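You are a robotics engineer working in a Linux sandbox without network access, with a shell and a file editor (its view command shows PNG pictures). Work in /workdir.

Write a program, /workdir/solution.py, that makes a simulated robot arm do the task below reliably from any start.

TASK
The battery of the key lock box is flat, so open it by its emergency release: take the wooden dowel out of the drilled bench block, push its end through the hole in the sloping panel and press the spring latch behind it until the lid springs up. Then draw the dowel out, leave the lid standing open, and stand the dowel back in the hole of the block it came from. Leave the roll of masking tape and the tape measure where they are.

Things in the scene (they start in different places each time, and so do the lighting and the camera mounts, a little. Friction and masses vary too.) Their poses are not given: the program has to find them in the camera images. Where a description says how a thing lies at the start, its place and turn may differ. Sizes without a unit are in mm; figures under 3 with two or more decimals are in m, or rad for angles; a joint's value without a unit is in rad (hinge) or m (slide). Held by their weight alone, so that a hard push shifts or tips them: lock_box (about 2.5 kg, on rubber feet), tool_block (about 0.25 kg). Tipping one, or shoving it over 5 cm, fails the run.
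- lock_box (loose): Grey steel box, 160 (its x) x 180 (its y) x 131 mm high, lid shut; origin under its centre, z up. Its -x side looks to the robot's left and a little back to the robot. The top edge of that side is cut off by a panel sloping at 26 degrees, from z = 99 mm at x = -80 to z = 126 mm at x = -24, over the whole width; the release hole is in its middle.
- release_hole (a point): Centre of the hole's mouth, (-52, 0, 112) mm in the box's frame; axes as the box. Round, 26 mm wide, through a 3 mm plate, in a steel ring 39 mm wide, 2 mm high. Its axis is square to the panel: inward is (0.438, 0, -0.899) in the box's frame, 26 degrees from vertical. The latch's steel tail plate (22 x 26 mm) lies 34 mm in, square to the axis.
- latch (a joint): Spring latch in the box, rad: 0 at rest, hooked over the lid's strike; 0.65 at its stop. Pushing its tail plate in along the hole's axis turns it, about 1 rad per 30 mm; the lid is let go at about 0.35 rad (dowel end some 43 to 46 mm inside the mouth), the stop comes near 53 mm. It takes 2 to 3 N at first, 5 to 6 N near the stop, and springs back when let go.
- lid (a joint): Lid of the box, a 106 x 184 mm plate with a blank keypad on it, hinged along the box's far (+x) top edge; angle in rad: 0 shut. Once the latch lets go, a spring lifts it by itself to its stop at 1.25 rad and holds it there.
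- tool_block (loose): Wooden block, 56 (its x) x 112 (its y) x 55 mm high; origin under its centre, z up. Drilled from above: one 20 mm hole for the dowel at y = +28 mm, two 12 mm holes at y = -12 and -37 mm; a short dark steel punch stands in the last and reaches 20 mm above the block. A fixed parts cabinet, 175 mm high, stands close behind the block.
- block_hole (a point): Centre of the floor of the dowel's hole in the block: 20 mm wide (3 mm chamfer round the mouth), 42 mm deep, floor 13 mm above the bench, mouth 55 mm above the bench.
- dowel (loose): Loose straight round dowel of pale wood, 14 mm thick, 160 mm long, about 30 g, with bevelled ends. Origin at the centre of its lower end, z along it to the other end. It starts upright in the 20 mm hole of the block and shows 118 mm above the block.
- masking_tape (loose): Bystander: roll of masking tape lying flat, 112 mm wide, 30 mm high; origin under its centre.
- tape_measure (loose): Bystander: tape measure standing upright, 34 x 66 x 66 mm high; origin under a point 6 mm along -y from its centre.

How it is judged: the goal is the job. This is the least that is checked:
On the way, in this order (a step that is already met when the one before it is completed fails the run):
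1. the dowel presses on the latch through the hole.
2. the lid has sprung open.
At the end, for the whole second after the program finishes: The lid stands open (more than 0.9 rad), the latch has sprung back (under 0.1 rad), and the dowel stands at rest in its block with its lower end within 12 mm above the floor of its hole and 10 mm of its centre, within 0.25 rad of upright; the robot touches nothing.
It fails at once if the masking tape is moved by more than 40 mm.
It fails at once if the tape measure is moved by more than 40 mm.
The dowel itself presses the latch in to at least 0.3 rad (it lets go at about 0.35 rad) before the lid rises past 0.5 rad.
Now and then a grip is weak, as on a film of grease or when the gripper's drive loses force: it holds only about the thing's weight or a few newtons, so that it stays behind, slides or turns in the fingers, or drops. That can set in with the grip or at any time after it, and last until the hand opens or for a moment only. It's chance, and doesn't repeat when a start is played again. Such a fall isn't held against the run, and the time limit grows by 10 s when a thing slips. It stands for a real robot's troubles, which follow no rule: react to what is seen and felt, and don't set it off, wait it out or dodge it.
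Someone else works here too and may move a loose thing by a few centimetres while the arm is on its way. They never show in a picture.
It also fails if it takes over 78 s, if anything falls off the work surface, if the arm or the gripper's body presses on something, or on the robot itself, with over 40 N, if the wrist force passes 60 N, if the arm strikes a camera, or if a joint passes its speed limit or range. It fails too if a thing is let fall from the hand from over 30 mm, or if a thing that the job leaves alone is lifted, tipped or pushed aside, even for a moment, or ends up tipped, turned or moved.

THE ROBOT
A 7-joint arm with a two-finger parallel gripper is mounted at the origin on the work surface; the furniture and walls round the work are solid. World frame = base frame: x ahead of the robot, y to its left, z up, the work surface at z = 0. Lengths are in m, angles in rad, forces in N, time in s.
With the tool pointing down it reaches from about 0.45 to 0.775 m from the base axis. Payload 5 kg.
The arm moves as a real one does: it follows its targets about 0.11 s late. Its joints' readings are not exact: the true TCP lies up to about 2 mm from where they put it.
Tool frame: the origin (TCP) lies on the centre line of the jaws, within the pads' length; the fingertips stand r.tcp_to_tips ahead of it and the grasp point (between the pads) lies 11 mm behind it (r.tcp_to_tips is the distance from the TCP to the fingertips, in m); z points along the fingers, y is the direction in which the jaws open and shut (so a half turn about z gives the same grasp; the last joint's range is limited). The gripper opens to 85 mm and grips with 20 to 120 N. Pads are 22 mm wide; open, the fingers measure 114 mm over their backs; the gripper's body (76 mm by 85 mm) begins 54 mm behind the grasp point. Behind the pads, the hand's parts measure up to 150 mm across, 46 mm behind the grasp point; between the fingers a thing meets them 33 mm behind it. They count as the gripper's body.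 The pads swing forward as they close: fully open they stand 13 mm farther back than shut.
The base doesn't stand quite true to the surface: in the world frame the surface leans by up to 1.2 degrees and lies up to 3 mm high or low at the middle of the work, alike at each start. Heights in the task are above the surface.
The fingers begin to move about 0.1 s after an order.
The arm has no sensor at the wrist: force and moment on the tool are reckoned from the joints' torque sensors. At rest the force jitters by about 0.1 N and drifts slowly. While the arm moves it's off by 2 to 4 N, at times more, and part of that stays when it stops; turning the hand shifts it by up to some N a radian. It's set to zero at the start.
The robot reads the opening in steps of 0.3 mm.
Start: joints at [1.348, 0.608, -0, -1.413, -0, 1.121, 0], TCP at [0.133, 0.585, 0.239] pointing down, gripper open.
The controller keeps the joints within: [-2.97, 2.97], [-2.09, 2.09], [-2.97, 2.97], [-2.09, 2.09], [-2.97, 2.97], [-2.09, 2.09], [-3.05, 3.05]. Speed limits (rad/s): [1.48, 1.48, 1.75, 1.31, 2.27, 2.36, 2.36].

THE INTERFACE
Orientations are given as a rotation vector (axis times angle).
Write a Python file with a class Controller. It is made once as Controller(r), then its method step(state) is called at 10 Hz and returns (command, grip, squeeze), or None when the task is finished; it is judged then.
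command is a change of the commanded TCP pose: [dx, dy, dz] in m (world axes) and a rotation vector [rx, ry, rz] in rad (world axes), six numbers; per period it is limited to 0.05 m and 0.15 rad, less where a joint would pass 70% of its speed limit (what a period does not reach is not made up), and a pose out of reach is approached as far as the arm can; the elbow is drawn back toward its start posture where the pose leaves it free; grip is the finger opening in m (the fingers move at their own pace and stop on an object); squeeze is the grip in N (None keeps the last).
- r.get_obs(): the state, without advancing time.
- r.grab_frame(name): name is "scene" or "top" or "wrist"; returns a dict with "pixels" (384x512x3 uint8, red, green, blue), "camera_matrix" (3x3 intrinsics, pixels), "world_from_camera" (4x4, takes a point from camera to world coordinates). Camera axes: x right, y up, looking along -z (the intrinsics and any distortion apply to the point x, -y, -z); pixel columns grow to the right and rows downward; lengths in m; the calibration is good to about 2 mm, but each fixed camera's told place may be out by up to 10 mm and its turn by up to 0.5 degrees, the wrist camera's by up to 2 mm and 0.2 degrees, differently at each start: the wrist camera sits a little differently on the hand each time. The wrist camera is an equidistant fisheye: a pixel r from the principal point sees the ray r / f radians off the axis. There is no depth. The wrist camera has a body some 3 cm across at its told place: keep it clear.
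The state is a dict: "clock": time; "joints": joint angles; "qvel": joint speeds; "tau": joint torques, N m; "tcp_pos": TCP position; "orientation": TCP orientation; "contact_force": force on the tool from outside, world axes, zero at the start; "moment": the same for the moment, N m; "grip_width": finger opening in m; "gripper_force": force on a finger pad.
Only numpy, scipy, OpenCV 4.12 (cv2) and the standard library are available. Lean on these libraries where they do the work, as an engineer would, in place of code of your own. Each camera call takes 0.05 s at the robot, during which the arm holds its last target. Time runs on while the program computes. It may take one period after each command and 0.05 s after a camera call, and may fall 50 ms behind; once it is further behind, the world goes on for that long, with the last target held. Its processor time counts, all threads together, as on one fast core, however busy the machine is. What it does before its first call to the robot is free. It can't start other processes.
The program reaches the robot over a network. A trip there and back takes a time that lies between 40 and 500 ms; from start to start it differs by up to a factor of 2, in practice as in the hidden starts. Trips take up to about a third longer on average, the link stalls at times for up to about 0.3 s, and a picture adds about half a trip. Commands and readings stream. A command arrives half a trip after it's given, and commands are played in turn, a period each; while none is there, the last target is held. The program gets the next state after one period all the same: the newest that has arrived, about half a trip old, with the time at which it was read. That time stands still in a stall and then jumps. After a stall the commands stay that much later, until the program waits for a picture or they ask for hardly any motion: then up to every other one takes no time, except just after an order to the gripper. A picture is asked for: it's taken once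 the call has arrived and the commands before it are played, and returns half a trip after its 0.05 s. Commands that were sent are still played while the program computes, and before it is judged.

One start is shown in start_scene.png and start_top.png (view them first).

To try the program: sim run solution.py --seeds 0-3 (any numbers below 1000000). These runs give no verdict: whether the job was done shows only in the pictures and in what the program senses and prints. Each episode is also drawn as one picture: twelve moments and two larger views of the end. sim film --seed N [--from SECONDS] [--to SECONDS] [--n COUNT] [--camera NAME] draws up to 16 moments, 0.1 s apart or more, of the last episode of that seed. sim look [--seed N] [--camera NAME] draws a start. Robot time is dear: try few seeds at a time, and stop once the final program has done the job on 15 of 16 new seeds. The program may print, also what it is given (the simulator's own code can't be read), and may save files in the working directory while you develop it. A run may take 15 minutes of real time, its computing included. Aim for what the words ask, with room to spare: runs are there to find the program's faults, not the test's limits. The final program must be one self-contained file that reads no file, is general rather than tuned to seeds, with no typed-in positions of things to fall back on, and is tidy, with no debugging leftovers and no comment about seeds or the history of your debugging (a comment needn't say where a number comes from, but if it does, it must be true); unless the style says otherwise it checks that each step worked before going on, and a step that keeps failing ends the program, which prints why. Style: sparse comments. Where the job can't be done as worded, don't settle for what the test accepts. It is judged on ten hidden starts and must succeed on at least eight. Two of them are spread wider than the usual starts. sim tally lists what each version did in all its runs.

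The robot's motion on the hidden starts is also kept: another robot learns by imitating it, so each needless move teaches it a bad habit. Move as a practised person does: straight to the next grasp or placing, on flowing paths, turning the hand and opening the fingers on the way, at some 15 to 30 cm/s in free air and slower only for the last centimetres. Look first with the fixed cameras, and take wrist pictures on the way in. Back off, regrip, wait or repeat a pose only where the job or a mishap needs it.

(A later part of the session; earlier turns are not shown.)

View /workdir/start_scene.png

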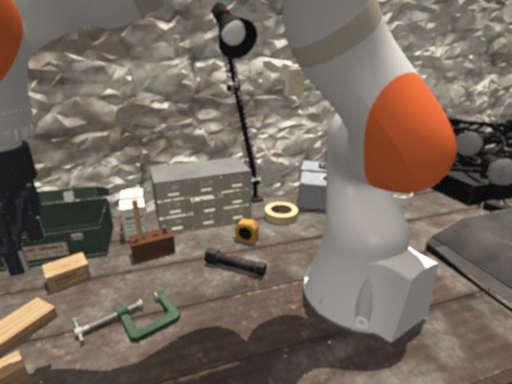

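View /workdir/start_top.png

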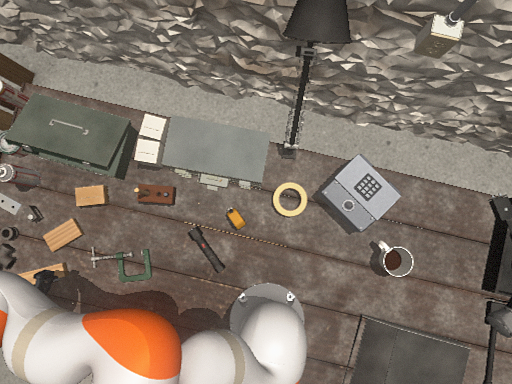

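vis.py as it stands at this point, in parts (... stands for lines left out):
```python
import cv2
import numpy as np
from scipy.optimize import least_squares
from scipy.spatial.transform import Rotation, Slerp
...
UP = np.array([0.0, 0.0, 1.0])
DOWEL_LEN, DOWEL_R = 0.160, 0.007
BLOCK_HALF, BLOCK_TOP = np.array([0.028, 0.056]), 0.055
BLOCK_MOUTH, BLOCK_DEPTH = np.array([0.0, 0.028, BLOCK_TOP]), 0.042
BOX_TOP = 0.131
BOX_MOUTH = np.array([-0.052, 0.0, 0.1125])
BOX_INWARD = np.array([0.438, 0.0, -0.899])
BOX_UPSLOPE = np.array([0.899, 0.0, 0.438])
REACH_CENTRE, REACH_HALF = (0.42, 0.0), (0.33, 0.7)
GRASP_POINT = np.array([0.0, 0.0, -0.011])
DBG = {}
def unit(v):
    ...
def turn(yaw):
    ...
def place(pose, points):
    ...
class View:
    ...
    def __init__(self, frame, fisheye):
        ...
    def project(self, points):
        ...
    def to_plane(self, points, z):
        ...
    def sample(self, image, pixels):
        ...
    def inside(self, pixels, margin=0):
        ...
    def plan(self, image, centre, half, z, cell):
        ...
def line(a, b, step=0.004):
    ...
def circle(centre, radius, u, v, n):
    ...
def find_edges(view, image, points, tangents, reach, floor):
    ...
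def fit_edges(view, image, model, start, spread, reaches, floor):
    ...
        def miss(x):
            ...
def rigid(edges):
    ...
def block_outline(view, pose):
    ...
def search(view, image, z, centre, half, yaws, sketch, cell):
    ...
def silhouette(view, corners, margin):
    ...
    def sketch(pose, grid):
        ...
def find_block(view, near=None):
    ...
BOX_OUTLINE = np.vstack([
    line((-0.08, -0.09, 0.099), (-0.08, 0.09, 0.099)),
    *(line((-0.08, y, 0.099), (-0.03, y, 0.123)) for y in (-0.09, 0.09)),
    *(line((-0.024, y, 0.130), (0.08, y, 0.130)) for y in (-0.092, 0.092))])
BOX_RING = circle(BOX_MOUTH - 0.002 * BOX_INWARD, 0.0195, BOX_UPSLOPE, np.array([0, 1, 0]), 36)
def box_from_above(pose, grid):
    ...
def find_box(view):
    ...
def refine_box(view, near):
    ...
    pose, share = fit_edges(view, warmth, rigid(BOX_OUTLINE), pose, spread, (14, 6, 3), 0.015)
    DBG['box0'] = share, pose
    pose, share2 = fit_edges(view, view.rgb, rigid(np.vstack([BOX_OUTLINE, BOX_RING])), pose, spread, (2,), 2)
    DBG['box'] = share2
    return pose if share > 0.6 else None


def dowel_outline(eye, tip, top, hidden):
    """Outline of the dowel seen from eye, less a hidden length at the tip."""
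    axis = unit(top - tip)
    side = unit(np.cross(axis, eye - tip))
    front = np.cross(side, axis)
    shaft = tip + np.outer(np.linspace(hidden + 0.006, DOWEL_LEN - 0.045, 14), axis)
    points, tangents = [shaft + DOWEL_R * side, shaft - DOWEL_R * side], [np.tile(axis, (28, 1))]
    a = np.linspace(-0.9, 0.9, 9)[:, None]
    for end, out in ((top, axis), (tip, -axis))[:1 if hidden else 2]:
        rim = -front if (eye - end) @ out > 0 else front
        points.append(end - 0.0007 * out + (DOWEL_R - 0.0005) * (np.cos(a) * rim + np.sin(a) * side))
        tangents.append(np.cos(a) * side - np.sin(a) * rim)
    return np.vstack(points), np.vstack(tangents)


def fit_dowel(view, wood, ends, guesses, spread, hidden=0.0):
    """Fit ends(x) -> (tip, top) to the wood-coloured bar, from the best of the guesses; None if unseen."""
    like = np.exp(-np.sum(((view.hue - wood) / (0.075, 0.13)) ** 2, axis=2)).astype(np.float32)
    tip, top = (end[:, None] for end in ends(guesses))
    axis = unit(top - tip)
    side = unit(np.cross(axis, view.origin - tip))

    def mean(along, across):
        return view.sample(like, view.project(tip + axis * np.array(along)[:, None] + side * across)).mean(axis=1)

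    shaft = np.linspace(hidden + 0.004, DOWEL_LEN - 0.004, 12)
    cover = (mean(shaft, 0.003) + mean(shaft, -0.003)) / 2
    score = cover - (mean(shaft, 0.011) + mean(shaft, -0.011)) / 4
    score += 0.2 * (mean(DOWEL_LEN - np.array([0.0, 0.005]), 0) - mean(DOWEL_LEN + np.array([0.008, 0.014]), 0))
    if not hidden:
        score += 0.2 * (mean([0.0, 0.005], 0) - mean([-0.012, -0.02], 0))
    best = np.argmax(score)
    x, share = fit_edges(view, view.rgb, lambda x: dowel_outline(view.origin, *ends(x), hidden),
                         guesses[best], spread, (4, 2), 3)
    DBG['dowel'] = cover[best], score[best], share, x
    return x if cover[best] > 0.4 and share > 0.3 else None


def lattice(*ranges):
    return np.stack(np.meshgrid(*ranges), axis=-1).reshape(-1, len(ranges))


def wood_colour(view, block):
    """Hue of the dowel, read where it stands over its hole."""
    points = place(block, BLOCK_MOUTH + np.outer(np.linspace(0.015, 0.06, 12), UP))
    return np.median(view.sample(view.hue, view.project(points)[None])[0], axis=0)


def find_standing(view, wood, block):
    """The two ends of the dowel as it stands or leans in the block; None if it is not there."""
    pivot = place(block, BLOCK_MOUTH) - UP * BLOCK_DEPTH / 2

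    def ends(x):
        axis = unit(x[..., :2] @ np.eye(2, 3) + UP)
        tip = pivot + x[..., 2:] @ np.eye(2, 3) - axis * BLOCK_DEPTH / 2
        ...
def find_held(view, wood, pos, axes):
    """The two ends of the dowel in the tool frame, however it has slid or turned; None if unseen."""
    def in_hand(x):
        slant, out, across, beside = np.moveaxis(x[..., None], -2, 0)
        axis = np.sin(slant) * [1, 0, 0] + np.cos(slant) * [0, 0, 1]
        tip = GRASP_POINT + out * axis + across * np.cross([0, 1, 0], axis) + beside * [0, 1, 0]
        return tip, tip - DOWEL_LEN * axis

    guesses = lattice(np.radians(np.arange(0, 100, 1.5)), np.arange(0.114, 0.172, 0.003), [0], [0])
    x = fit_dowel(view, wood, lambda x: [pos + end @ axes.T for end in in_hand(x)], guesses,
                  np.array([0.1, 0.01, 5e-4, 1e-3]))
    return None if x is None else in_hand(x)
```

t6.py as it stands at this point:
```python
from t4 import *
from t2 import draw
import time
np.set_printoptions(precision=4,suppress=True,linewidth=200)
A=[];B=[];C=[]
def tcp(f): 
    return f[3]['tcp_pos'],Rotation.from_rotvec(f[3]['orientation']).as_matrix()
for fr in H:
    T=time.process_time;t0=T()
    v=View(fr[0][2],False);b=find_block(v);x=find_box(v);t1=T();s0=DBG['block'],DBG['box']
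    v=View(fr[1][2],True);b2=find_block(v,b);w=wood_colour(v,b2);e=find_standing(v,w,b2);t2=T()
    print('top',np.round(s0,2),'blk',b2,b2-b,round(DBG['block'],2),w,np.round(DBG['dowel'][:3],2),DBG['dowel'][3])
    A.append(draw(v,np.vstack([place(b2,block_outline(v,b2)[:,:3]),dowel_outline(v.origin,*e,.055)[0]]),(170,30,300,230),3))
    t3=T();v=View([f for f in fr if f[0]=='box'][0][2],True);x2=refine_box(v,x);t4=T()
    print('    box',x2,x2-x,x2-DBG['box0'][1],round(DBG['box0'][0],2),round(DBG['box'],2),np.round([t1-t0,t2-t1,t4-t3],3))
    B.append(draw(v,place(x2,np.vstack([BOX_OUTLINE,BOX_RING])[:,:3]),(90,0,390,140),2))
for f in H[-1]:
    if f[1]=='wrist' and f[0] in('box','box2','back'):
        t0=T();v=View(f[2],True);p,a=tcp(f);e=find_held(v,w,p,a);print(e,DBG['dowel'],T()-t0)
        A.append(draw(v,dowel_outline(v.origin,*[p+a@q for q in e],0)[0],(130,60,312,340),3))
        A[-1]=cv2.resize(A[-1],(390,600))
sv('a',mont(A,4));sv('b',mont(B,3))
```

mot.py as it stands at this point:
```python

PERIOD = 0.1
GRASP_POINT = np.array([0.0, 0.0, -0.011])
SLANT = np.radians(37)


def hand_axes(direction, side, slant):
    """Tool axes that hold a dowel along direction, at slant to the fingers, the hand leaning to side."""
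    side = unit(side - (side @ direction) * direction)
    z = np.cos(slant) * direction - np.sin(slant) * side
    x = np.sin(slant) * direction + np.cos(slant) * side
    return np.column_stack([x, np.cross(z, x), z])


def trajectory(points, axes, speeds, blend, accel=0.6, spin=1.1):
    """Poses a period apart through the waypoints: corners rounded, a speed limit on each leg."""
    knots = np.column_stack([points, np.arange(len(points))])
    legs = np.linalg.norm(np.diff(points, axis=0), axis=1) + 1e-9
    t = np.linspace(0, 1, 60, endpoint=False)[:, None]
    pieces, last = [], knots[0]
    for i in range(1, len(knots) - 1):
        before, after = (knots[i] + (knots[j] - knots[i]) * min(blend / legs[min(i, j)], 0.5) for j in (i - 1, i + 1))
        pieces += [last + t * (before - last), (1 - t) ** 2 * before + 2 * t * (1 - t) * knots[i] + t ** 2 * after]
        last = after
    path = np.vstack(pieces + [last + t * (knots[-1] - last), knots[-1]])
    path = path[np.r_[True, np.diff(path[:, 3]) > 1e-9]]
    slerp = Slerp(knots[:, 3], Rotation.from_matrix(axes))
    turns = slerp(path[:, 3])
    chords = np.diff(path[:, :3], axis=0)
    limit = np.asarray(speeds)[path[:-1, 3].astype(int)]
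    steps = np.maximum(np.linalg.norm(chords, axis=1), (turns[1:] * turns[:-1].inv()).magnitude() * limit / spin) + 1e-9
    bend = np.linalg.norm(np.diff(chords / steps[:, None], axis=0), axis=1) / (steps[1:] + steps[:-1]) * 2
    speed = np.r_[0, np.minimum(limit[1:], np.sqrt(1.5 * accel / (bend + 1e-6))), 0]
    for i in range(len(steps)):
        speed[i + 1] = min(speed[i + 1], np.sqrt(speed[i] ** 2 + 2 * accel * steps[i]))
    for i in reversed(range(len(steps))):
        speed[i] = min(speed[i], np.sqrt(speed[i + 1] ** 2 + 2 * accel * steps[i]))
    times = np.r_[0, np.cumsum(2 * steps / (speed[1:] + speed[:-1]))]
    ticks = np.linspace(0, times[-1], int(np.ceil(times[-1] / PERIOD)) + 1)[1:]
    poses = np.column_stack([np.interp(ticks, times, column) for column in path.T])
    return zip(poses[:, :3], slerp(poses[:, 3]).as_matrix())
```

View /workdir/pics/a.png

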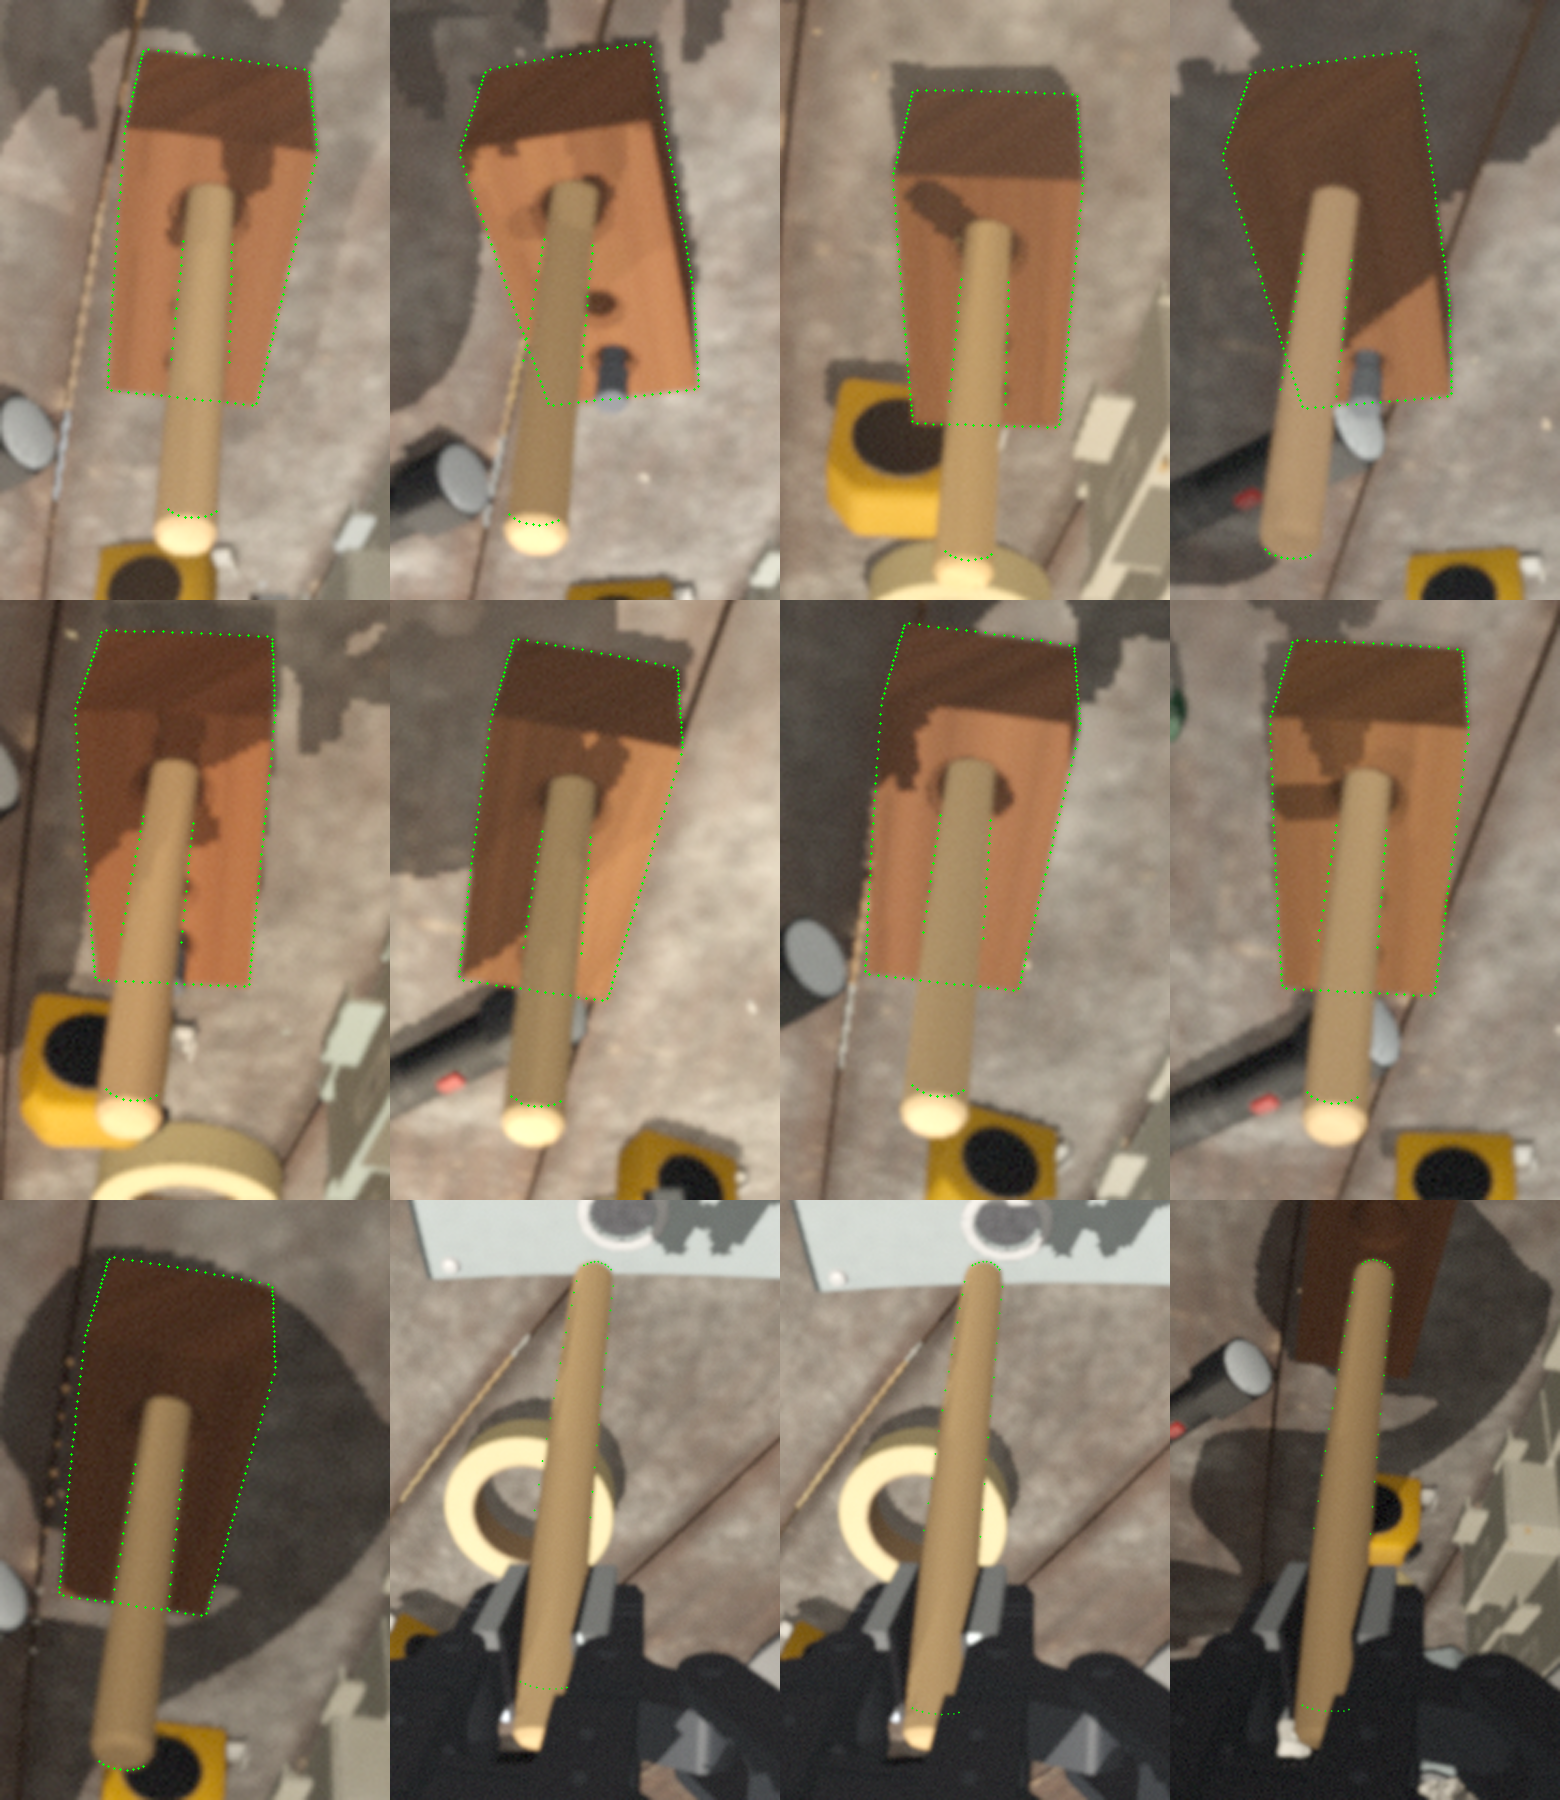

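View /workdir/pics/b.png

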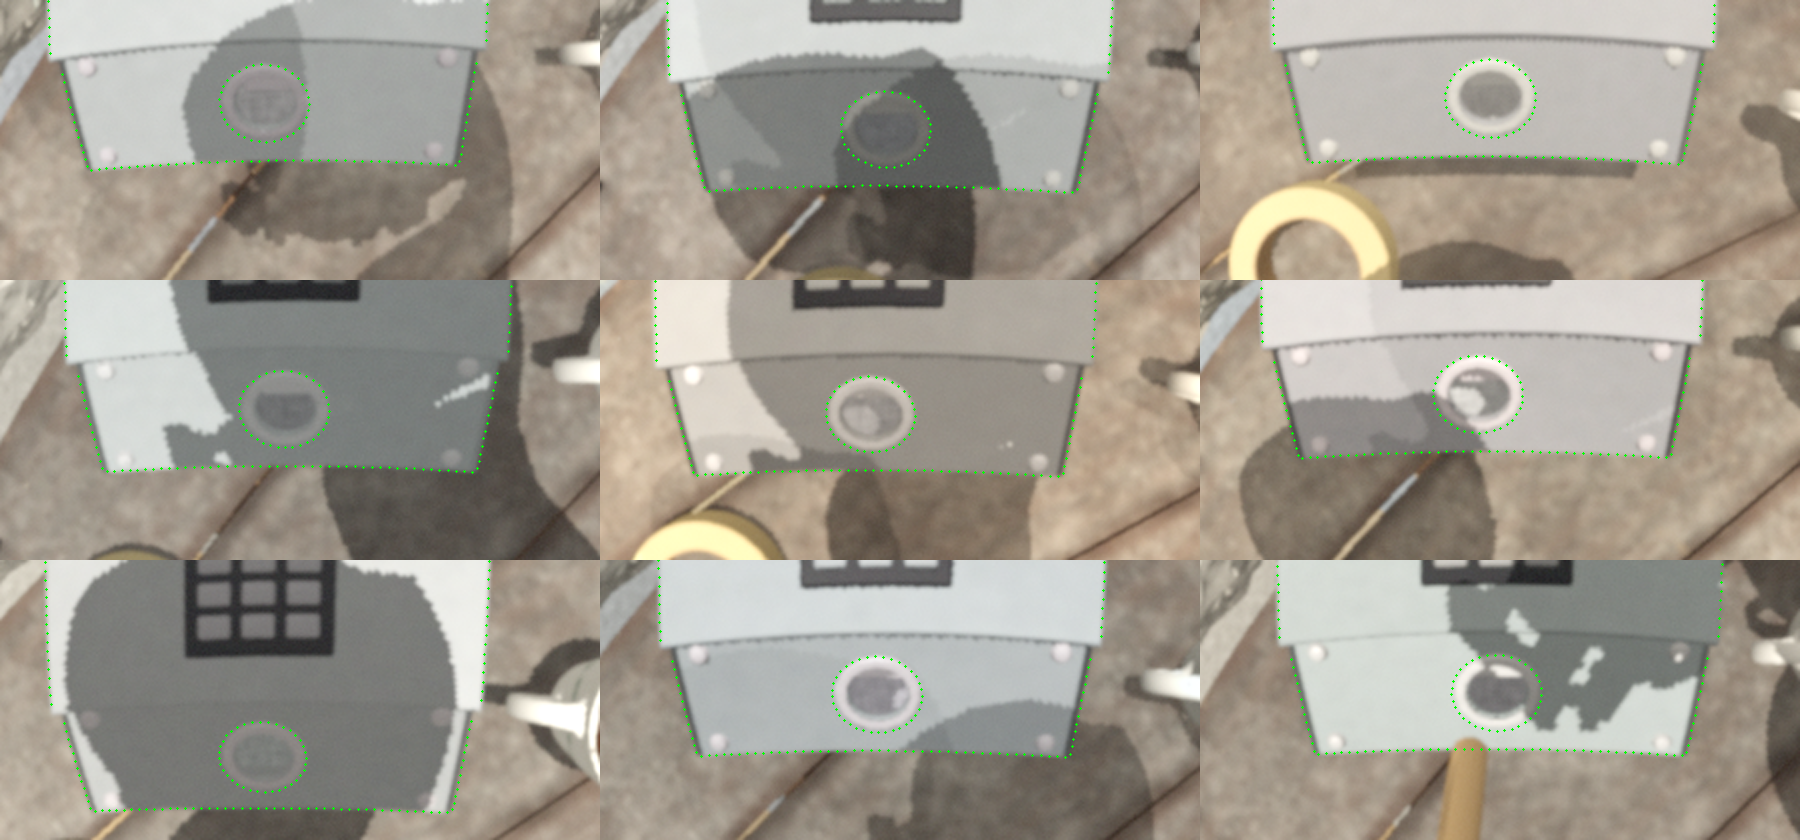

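```bash
cd /workdir; python3 - <<'E'
s=open('vis.py').read()
i=s.index('def dowel_outline');j=s.index('def lattice')
s=s[:i]+'''def dowel_outline(eye, tip, top, hidden):
    """Outline of the dowel seen from eye, less a hidden length at the tip."""
    axis = unit(top - tip)
    side = unit(np.cross(axis, eye - tip))
    front = np.cross(side, axis)
    shaft = tip + np.outer(np.linspace(hidden + 0.006, DOWEL_LEN - 0.04, 14), axis)
    points, tangents = [shaft + DOWEL_R * side, shaft - DOWEL_R * side], [np.tile(axis, (28, 1))]
    a = np.linspace(-1.0, 1.0, 11)[:, None]
    for end, out in ((top, axis), (tip, -axis))[:1 if hidden else 2]:
        rim = -front if (eye - end) @ out > 0 else front
        points.append(end - 0.0007 * out + (DOWEL_R - 0.0005) * (np.cos(a) * rim + np.sin(a) * side))
        tangents.append(np.cos(a) * side - np.sin(a) * rim)
    return np.vstack(points), np.vstack(tangents)


def woodiness(view, wood):
    return np.exp(-np.sum(((view.hue - wood) / np.float32([0.075, 0.13])) ** 2, axis=2))


def fit_dowel(view, wood, ends, guesses, spread, hidden=0.0):
    """Fit ends(x) -> (tip, top) to the wood-coloured bar, from the best of the guesses; None if unseen."""
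    like = woodiness(view, wood)
    glare = np.float32((view.rgb[..., 0] > 235) & (view.hue[..., 1] > 0.12))  # a lit end face clips
    tip, top = (end[:, None] for end in ends(guesses))
    axis = unit(top - tip)
    side = unit(np.cross(axis, view.origin - tip))

    def probe(image, along, across):
        points = tip + axis * np.array(along)[:, None] + side * np.array(across)[..., None]
        return view.sample(image, view.project(points))

    def at_top(image, beyond):
        return probe(image, [DOWEL_LEN + beyond] * 3, [-0.004, 0, 0.004]).max(axis=1)

    shaft = np.linspace(hidden + 0.004, DOWEL_LEN - 0.02, 12)
    cover = probe(like, shaft, [-0.003, 0.003] * 6).mean(axis=1)
    score = cover - probe(like, shaft, [-0.011, 0.011] * 6).mean(axis=1) / 2
    face = np.maximum(like, 1.2 * glare)
    score += 0.2 * at_top(like, -0.008) + 0.1 * (at_top(face, -0.002) + at_top(face, 0.002))
    score -= 0.1 * (at_top(face, 0.007) + at_top(like, 0.011))
    if not hidden:
        score += 0.2 * probe(like, [0.0, 0.005, -0.012, -0.02], 0) @ [0.5, 0.5, -0.5, -0.5]
    best = np.argmax(score)
    x, share = fit_edges(view, view.rgb, lambda x: dowel_outline(view.origin, *ends(x), hidden),
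                         guesses[best], spread, (5, 2), 3)
    DBG['dowel'] = cover[best], score[best], share, x
    return x if cover[best] > 0.4 and share > 0.3 else None


'''+s[j:]
open('vis.py','w').write(s)
s=open('t6.py').read()
s=s.replace("p,a=tcp(f);","Tt=f[2]['world_from_camera']@np.linalg.inv(MOUNT);p,a=Tt[:3,3],Tt[:3,:3];print(f[0],(p-f[4])*1e3,refine_box(v,x) if f[0]!='back' else '');")
s=s.replace("A=[];","d=D[0];T_=np.eye(4);T_[:3,:3]=Rotation.from_rotvec(d['st']['orientation']).as_matrix();T_[:3,3]=d['st']['tcp_pos'];MOUNT=np.linalg.inv(T_)@d['wrist']['world_from_camera']\nA=[];")
open('t6.py','w').write(s)
E
python3 t6.py | grep -v '^    box'
```

View /workdir/pics/a.png

```text
top [0.99 0.86] blk [ 0.389   0.3539 -0.0043 -0.1662] [ 0.0052 -0.003  -0.0043  0.0012] 0.96 [0.1849 0.3139] [0.99 1.39 0.82] [-0.0124 -0.0112 -0.0001 -0.    ]
top [1.   0.92] blk [ 0.373   0.3899 -0.0017  0.1561] [-0.0023  0.0003 -0.0017  0.0113] 0.69 [0.2024 0.3397] [0.99 1.42 0.87] [-0.0141 -0.0012 -0.     -0.    ]
top [0.95 0.91] blk [ 0.39    0.1952 -0.0014 -0.05  ] [ 0.0048 -0.0134 -0.0014  0.0028] 0.95 [0.1989 0.3692] [1.   1.35 0.92] [-0.0134 -0.0099  0.0004 -0.    ]
top [1.   0.93] blk [ 0.3069  0.3461 -0.0016  0.1113] [-0.0075 -0.0011 -0.0016  0.0072] 0.88 [0.1858 0.2724] [1.   1.36 1.  ] [-0.0113  0.0032  0.     -0.    ]
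top [0.99 0.92] blk [ 0.3702  0.2205 -0.0018 -0.0739] [-0.0017  0.0038 -0.0018 -0.0074] 0.92 [0.2313 0.3714] [0.99 1.37 0.97] [-0.0152 -0.0034  0.0001 -0.    ]
top [0.86 0.93] blk [ 0.3104  0.3411 -0.0046 -0.2337] [-0.0024  0.     -0.0046 -0.0044] 0.9 [0.186  0.3438] [1.   1.39 1.  ] [-0.014 -0.005  0.    -0.   ]
top [0.95 0.92] blk [ 0.3692  0.3164 -0.0017 -0.1768] [-0.0004  0.0088 -0.0017 -0.01  ] 0.9 [0.169 0.308] [1.   1.42 1.  ] [-0.0093 -0.0067  0.     -0.    ]
top [0.91 0.99] blk [ 0.3046  0.3565 -0.0016 -0.0866] [ 0.001   0.0054 -0.0016 -0.0103] 0.88 [0.1779 0.3101] [0.99 1.4  0.85] [-0.0108  0.0012  0.0001 -0.0001]
top [0.99 0.92] blk [ 0.3829  0.3219 -0.0023 -0.2269] [-0.0086 -0.0052 -0.0023 -0.0027] 0.93 [0.2035 0.3634] [1.   1.39 1.  ] [-0.0149 -0.0124  0.     -0.    ]
box [-0.045   4.0433  0.1944] [ 0.3833 -0.3233 -0.0008 -1.1188]
(array([0.0799, 0.    , 0.0979]), array([-0.0147,  0.    , -0.0311])) (np.float32(0.92835623), np.float32(1.4544543), np.float64(0.88), array([ 0.6329,  0.1351, -0.    ,  0.    ])) 0.07201091100000001
box2 [ 0.0022  0.0076 -0.0164] [ 0.3834 -0.3232 -0.0001 -1.1182]
(array([ 0.0801, -0.0001,  0.1011]), array([-0.013 , -0.0001, -0.0291])) (np.float32(0.92266244), np.float32(1.475522), np.float64(0.96), array([ 0.6205,  0.1378, -0.    , -0.0001])) 0.0725953429999997
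back [-0.07   -0.1397  4.3687] 
(array([ 0.0808, -0.    ,  0.1003]), array([-0.0132, -0.    , -0.0292])) (np.float32(0.9917614), np.float32(1.587146), np.float64(0.86), array([ 0.628 ,  0.1375, -0.    , -0.    ])) 0.03252947699999975
```

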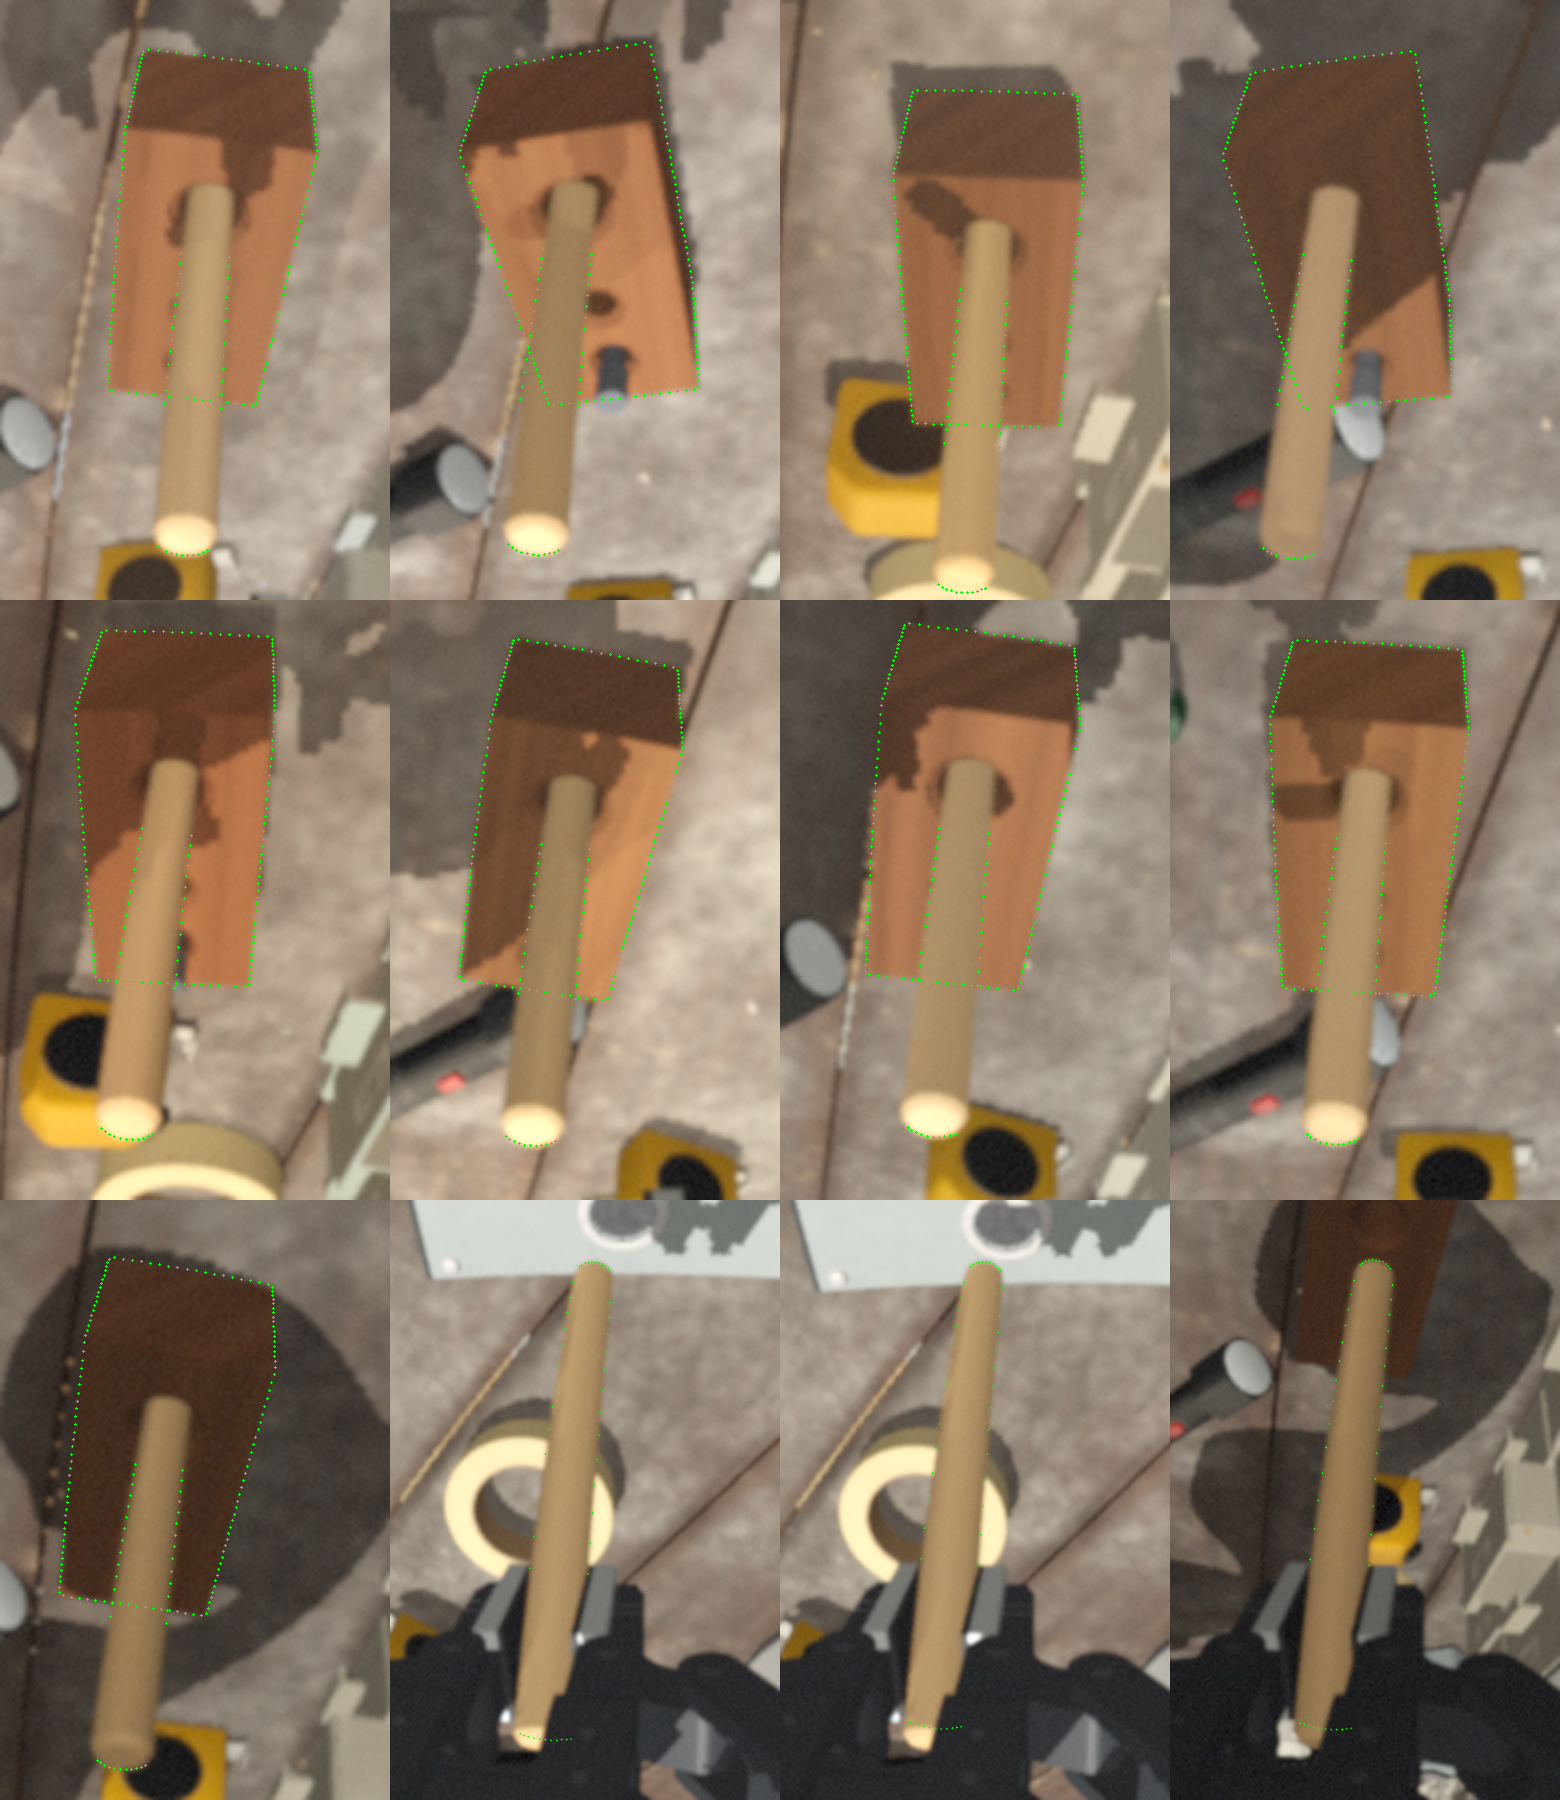

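```bash
cd /workdir; python3 - <<'E'
s=open('vis.py').read()
s=s.replace('''        points = tip + axis * np.array(along)[:, None] + side * np.array(across)[..., None]
        return view.sample(image, view.project(points))

    def at_top(image, beyond):
        return probe(image, [DOWEL_LEN + beyond] * 3, [-0.004, 0, 0.004]).max(axis=1)
''','''        points = tip + axis * np.array(along)[..., None] + side * np.array(across)[..., None]
        return view.sample(image, view.project(points))

    def at_top(image, beyond):  # on the side that no finger hides
        return probe(image, DOWEL_LEN + beyond, [0.002, 0.004]).max(axis=1)

    facing = np.abs(np.sum(unit(view.origin - top) * axis, axis=2))
    rim = 0.006 * facing / np.sqrt(1.01 - facing ** 2)
''')
s=s.replace('''    score += 0.2 * at_top(like, -0.008) + 0.1 * (at_top(face, -0.002) + at_top(face, 0.002))
    score -= 0.1 * (at_top(face, 0.007) + at_top(like, 0.011))
''','''    score += 0.2 * at_top(like, -rim - 0.003) + 0.1 * (at_top(face, -rim + 0.001) + at_top(face, rim - 0.0015))
    score -= 0.15 * at_top(face, rim + 0.002) + 0.1 * at_top(like, rim + 0.005)
''')
s=s.replace('''    a = np.linspace(-1.0, 1.0, 11)[:, None]
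    for end, out in ((top, axis), (tip, -axis))[:1 if hidden else 2]:
''','''    for end, out, first in ((top, axis, 0.1), (tip, -axis, -1.0))[:1 if hidden else 2]:
        a = np.linspace(first, 1.0, 11)[:, None]
''')
s=s.replace("np.arange(0.114, 0.172, 0.003)","np.arange(0.116, 0.172, 0.002)").replace("np.arange(0, 100, 1.5)","np.arange(0, 80, 1.5)")
open('vis.py','w').write(s)
s=open('mot.py').read()
s=s.replace("GRASP_POINT = np.array([0.0, 0.0, -0.011])\n","")
i=s.index("    chords = np.diff");j=s.index("    for i in range(len(steps))")
s=s[:i]+'''    chords = np.diff(path[:, :3], axis=0)
    lengths = np.linalg.norm(chords, axis=1) + 1e-12
    angles = (turns[1:] * turns[:-1].inv()).magnitude() + 1e-12
    steps = np.maximum(lengths, 0.15 * angles)
    limit = np.minimum(np.asarray(speeds)[path[:-1, 3].astype(int)], spin * steps / angles)
    bend = np.linalg.norm(np.diff(chords / lengths[:, None], axis=0), axis=1) * 2 / (steps[1:] + steps[:-1])
    speed = np.r_[0, np.minimum(limit[1:], np.sqrt(1.5 * accel / (bend + 1e-6))), 0]
'''+s[j:]
s=s.replace("spin=1.1","spin=1.25")
open('mot.py','w').write(s)
E
python3 t6.py | grep -v '^    box' | cut -c 100-
cat > ctl.py <<'E'


OPENING, SQUEEZE = 0.045, 45
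FAST, NEAR, SLOW = 0.28, 0.14, 0.05
GRIP_FROM_TOP = 0.021
LEFT = np.array([0.0, 1.0, 0.0])
SHOULDER, WRIST_TO_TCP, LEAST_REACH = np.array([0.0, 0.0, 0.36]), 0.292, 0.428
PRESS_DEPTH = 0.049


class Failed(Exception):
    pass


class Lost(Exception):
    pass


def reach(pos, axes):
    """Distance from the shoulder to the wrist; the elbow's range ends just short of LEAST_REACH."""
    return np.linalg.norm(pos - WRIST_TO_TCP * axes[:, 2] - SHOULDER)


class Controller:
    def __init__(self, r):
        self.r = r
        self.job = self.run()
        self.grip, self.squeeze = 0.085, SQUEEZE
        self.wood = None
        self.tip = self.slant = None  # of the dowel in the hand
        self.lid_open = False

    def step(self, state):
        self.state = state
        try:
            return next(self.job), self.grip, self.squeeze
        except StopIteration:
            print("Done: the lid stands open and the dowel is back in its block.")
        except Failed as why:
            print("Stopped:", why)
        return None

    def measured(self):
        return np.array(self.state["tcp_pos"]), Rotation.from_rotvec(self.state["orientation"]).as_matrix()

    def force(self):
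        return np.array(self.state["contact_force"])

    def command(self, pos, axes):
        change = np.r_[pos - self.pos, Rotation.from_matrix(axes @ self.axes.T).as_rotvec()]
        self.pos, self.axes = pos, axes
        return change

    def check_hold(self):
        if self.tip is not None and self.state["grip_width"] < 0.008:
            self.tip = None
            raise Lost

    def wait(self, periods):
        for _ in range(periods):
            self.check_hold()
            yield np.zeros(6)

    def move(self, way, limit=np.inf, blend=0.05):
        """Take the held dowel's tip, or else the grasp point, through (point, axes, speed); False on a bump."""
        lead = GRASP_POINT if self.tip is None else self.tip
        points, axes, speeds = zip(*way)
        start = self.force()
        for point, turned in trajectory(np.array([self.pos + self.axes @ lead, *points]), [self.axes, *axes], speeds, blend):
            self.check_hold()
            if np.linalg.norm(self.force() - start) > limit:
                yield self.command(*self.measured())
                return False
            yield self.command(point - turned @ lead, turned)
        return True

    def look(self, name="wrist"):
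        frame = self.r.grab_frame(name)
        self.state = self.r.get_obs()
        view = View(frame, name == "wrist")
        if view.fisheye:
            tool = np.asarray(frame["world_from_camera"]) @ self.camera_from_tool
            view.tool = tool[:3, 3], tool[:3, :3]
        return view

    def hold(self, tip, top):
        self.tip, self.slant = tip, np.arctan2(tip[0] - top[0], tip[2] - top[2])

    def see_held(self, view):
        self.check_hold()
        ends = find_held(view, self.wood, *view.tool)
        if ends is not None:
            self.hold(*ends)

    def run(self):
        self.pos, self.axes = self.measured()
        tool = np.block([[self.axes, self.pos[:, None]], [np.zeros(3), 1]])
        self.camera_from_tool = np.linalg.solve(self.r.grab_frame("wrist")["world_from_camera"], tool)
        view = self.look("top")
        self.block, self.box = find_block(view), find_box(view)
        self.grip = OPENING
        for attempt in range(4):
            try:
                yield from self.pick()
                if not self.lid_open:
                    yield from self.open_box()
                yield from self.put_back()
                if self.lid_open:
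                    self.look(); self.look('top')
                    return
            except Lost:
                print('lost', self.state['clock'])
                self.grip = OPENING
                yield from self.over_block()
                self.look(); self.look('top'); self.look('scene')

    def over_block(self):
        top = place(self.block, BLOCK_MOUTH) + UP * (DOWEL_LEN - BLOCK_DEPTH)
        yield from self.move([(top + 0.045 * UP + 0.025 * LEFT, hand_axes(-UP, LEFT, SLANT), FAST)])

    def pick(self):
        yield from self.over_block()
        view = self.look()
        self.block = find_block(view, self.block)
        if self.wood is None:
            self.wood = wood_colour(view, self.block)
        ends = find_standing(view, self.wood, self.block)
        if ends is None:
            raise Failed("no dowel")
        tip, top = ends
        down = unit(tip - top)
        axes, grasp = hand_axes(down, LEFT, SLANT), top + GRIP_FROM_TOP * down
        yield from self.move([(grasp - 0.04 * down + 0.012 * LEFT, axes, NEAR), (grasp, axes, NEAR)], 12)
        self.grip = 0.0
        for _ in range(15):
            yield from self.wait(1)
            if self.state["grip_width"] < 0.016:
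                break
        self.hold((tip - self.pos) @ axes, (top - self.pos) @ axes)
        DBG['pick'] = self.tip, self.slant

    def aim(self):
        """A point on the release hole's axis, the way in and the hand's axes: steeper if the elbow needs it."""
        inward, upslope = (turn(self.box[3]) @ v for v in (BOX_INWARD, BOX_UPSLOPE))
        for steeper in np.radians(np.arange(0, 11)):
            way_in = np.cos(steeper) * inward - np.sin(steeper) * upslope
            mouth = place(self.box, BOX_MOUTH) + 0.02 * (inward - way_in / np.cos(steeper))
            axes = hand_axes(way_in, upslope, self.slant)
            if reach(mouth + PRESS_DEPTH * way_in - axes @ self.tip, axes) > LEAST_REACH:
                break
        return mouth, way_in, axes

    def halfway(self):
        point = (place(self.block, BLOCK_MOUTH) + place(self.box, BOX_MOUTH)) / 2 + 0.065 * UP
        heading = turn((np.pi / 2 + self.box[3]) / 2)[:, 0]
        return point, hand_axes(unit(turn(self.box[3]) @ BOX_INWARD - UP), heading, self.slant), FAST

    def open_box(self):
        tip = self.pos + self.axes @ self.tip
        up = -self.axes @ [np.sin(self.slant), 0, np.cos(self.slant)]
        mouth, way_in, axes = self.aim()
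        yield from self.move([(tip + 0.05 * up, self.axes, NEAR), (tip + 0.115 * up, self.axes, FAST),
                              self.halfway(), (mouth - 0.035 * way_in, axes, FAST)])
        view = self.look()
        self.see_held(view)
        self.box = refine_box(view, self.box)
        mouth, way_in, axes = self.aim()
        ok = yield from self.move([(mouth - 0.015 * way_in, axes, NEAR), (mouth + 0.03 * way_in, axes, 0.06),
                              (mouth + PRESS_DEPTH * way_in, axes, 0.03)], 14)
        DBG['press'] = mouth, way_in, self.tip
        yield from self.wait(3)
        view = self.look()
        self.lid_open = True

    def put_back(self):
        mouth, way_in, axes = self.aim()
        hole, upright = place(self.block, BLOCK_MOUTH), hand_axes(-UP, LEFT, self.slant)
        yield from self.move([(mouth, self.axes, NEAR), (mouth - 0.05 * way_in, self.axes, FAST), self.halfway(),
                              (hole + 0.07 * UP, upright, FAST), (hole + 0.03 * UP, upright, NEAR)])
        view = self.look()
        self.see_held(view)
        self.block = find_block(view, self.block)
        hole, upright = place(self.block, BLOCK_MOUTH), hand_axes(-UP, LEFT, self.slant)
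        yield from self.move([(hole + 0.012 * UP, upright, NEAR), (hole - (BLOCK_DEPTH - 0.003) * UP, upright, SLOW)], 10)
        yield from self.wait(1)
        self.grip, self.tip = OPENING, None
        yield from self.wait(3)
        yield from self.over_block()
E
cat > dev.py <<'E'


import pickle, traceback
_C = Controller
class _R:
    def __init__(s, r, o): s.r, s.o, s.tcp_to_tips = r, o, r.tcp_to_tips
    def get_obs(s): return s.r.get_obs()
    def grab_frame(s, n):
        f = s.r.grab_frame(n); o = s.o
        o.fr.append((n, f, s.r.get_obs(), {k: getattr(o, k, None) for k in ('block', 'box', 'wood', 'tip', 'slant', 'pos', 'axes', 'camera_from_tool')}))
        return f
class Controller(_C):
    def __init__(s, r):
        s.fr, s.log = [], []
        super().__init__(_R(r, s))
    def step(s, st):
        try: c = super().step(st)
        except Exception: print(traceback.format_exc()); c = None
        s.log.append((st, s.pos, s.axes, s.tip, s.grip))
        if c is None:
            top = [f for f in s.fr if f[0] == 'top'][0][1]['world_from_camera']
            n = '/workdir/d/%s_%.0f.pkl' % (TAG, top[2, 3] * 1e5); print(n)
            pickle.dump((s.log, s.fr, dict(globals().get('DBG', {}))), open(n, 'wb'))
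        return c
    def hold(s, *a):
        super().hold(*a); print('  held %.1f' % s.state['clock'], np.round(s.tip * 1e3, 1), 'out %.1f slant %.1f' % (1e3 * np.linalg.norm(s.tip - GRASP_POINT), np.degrees(s.slant)))
E
(cat vis.py mot.py ctl.py dev.py; echo "TAG='a'") > probe.py; sim run probe.py --seeds 0-3
```

```text
9 0.3139] [0.99 1.42 0.85] [-0.0109 -0.0116 -0.0001 -0.    ]
4 0.3397] [0.99 1.42 0.87] [-0.0133  0.002  -0.     -0.    ]
9 0.3692] [1.   1.36 0.87] [-0.0155 -0.0598  0.0002 -0.    ]
8 0.2724] [1.   1.35 0.97] [-0.0104  0.0032 -0.      0.    ]
3 0.3714] [0.98 1.32 0.95] [-0.0139 -0.0053 -0.     -0.    ]
 0.3438] [0.99 1.42 0.97] [-0.013  -0.0052 -0.     -0.    ]
0.308] [1.   1.41 1.  ] [-0.0083 -0.0083 -0.     -0.    ]
9 0.3101] [1.   1.43 0.9 ] [-0.0062 -0.0014 -0.     -0.    ]
5 0.3634] [0.99 1.39 0.97] [-0.0135 -0.0136 -0.     -0.    ]

oat32(1.4859256), np.float64(0.98), array([ 0.647 ,  0.1323, -0.    ,  0.0003])) 0.06651204799999988

at32(1.4907509), np.float64(0.96), array([0.6464, 0.1324, 0.    , 0.0002])) 0.07211560899999991

oat32(1.586647), np.float64(1.0), array([0.6512, 0.1328, 0.    , 0.0003])) 0.0318363340000003
seed 0: ran (19.6 s, 0.37 s of it while the program computed)
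  peaks (forces smoothed over 0.04 s; joint_speed as a share of its limit): {'wrist_N': 4.75, 'joint_speed': 0.48}
  printed:
      held 4.2 [ 83.7   0.  100. ] out 139.0 slant 37.0
      held 8.1 [83.2  0.3 99.9] out 138.6 slant 36.9
      held 15.0 [ 83.5   0.3 100.1] out 139.0 slant 37.0
    Done: the lid stands open and the dowel is back in its block.
    /workdir/d/a_141970.pkl
seed 1: ran (19.44 s, 0.2 s of it while the program computed)
  peaks (forces smoothed over 0.04 s; joint_speed as a share of its limit): {'wrist_N': 4.48, 'joint_speed': 0.45}
  printed:
      held 4.7 [ 83.7  -0.  100. ] out 139.0 slant 37.0
      held 8.1 [83.3 -1.4 99.5] out 138.4 slant 37.0
      held 14.6 [82.9 -1.3 99.2] out 137.9 slant 37.0
    Done: the lid stands open and the dowel is back in its block.
    /workdir/d/a_141199.pkl
seed 2: ran (19.18 s, 0.65 s of it while the program computed)
  peaks (forces smoothed over 0.04 s; joint_speed as a share of its limit): {'wrist_N': 4.99, 'joint_speed': 0.46}
  printed:
      held 4.5 [ 83.7  -0.  100. ] out 139.0 slant 37.0
      held 8.2 [ 82.4  -0.2 103.3] out 140.9 slant 35.8
      held 14.6 [83.   0.1 99.1] out 137.9 slant 37.0
    Done: the lid stands open and the dowel is back in its block.
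    /workdir/d/a_144520.pkl
seed 3: ran (19.27 s, 0.28 s of it while the program computed)
  peaks (forces smoothed over 0.04 s; joint_speed as a share of its limit): {'wrist_N': 4.2, 'joint_speed': 0.51}; upsets: ['lock_box was moved 25 mm at 7.7 s']
  printed:
      held 4.3 [ 83.7   0.  100. ] out 139.0 slant 37.0
      held 8.1 [85.6  0.2 97.6] out 138.3 slant 38.2
      held 14.5 [ 83.3  -0.3 100.1] out 138.9 slant 36.9
    Done: the lid stands open and the dowel is back in its block.
    /workdir/d/a_143946.pkl
seed 0 drawn, picture: /workdir/pics/film_23_0.png
seed 1 drawn, picture: /workdir/pics/film_23_1.png
seed 2 drawn, picture: /workdir/pics/film_23_2.png
seed 3 drawn, picture: /workdir/pics/film_23_3.png
4 run
```

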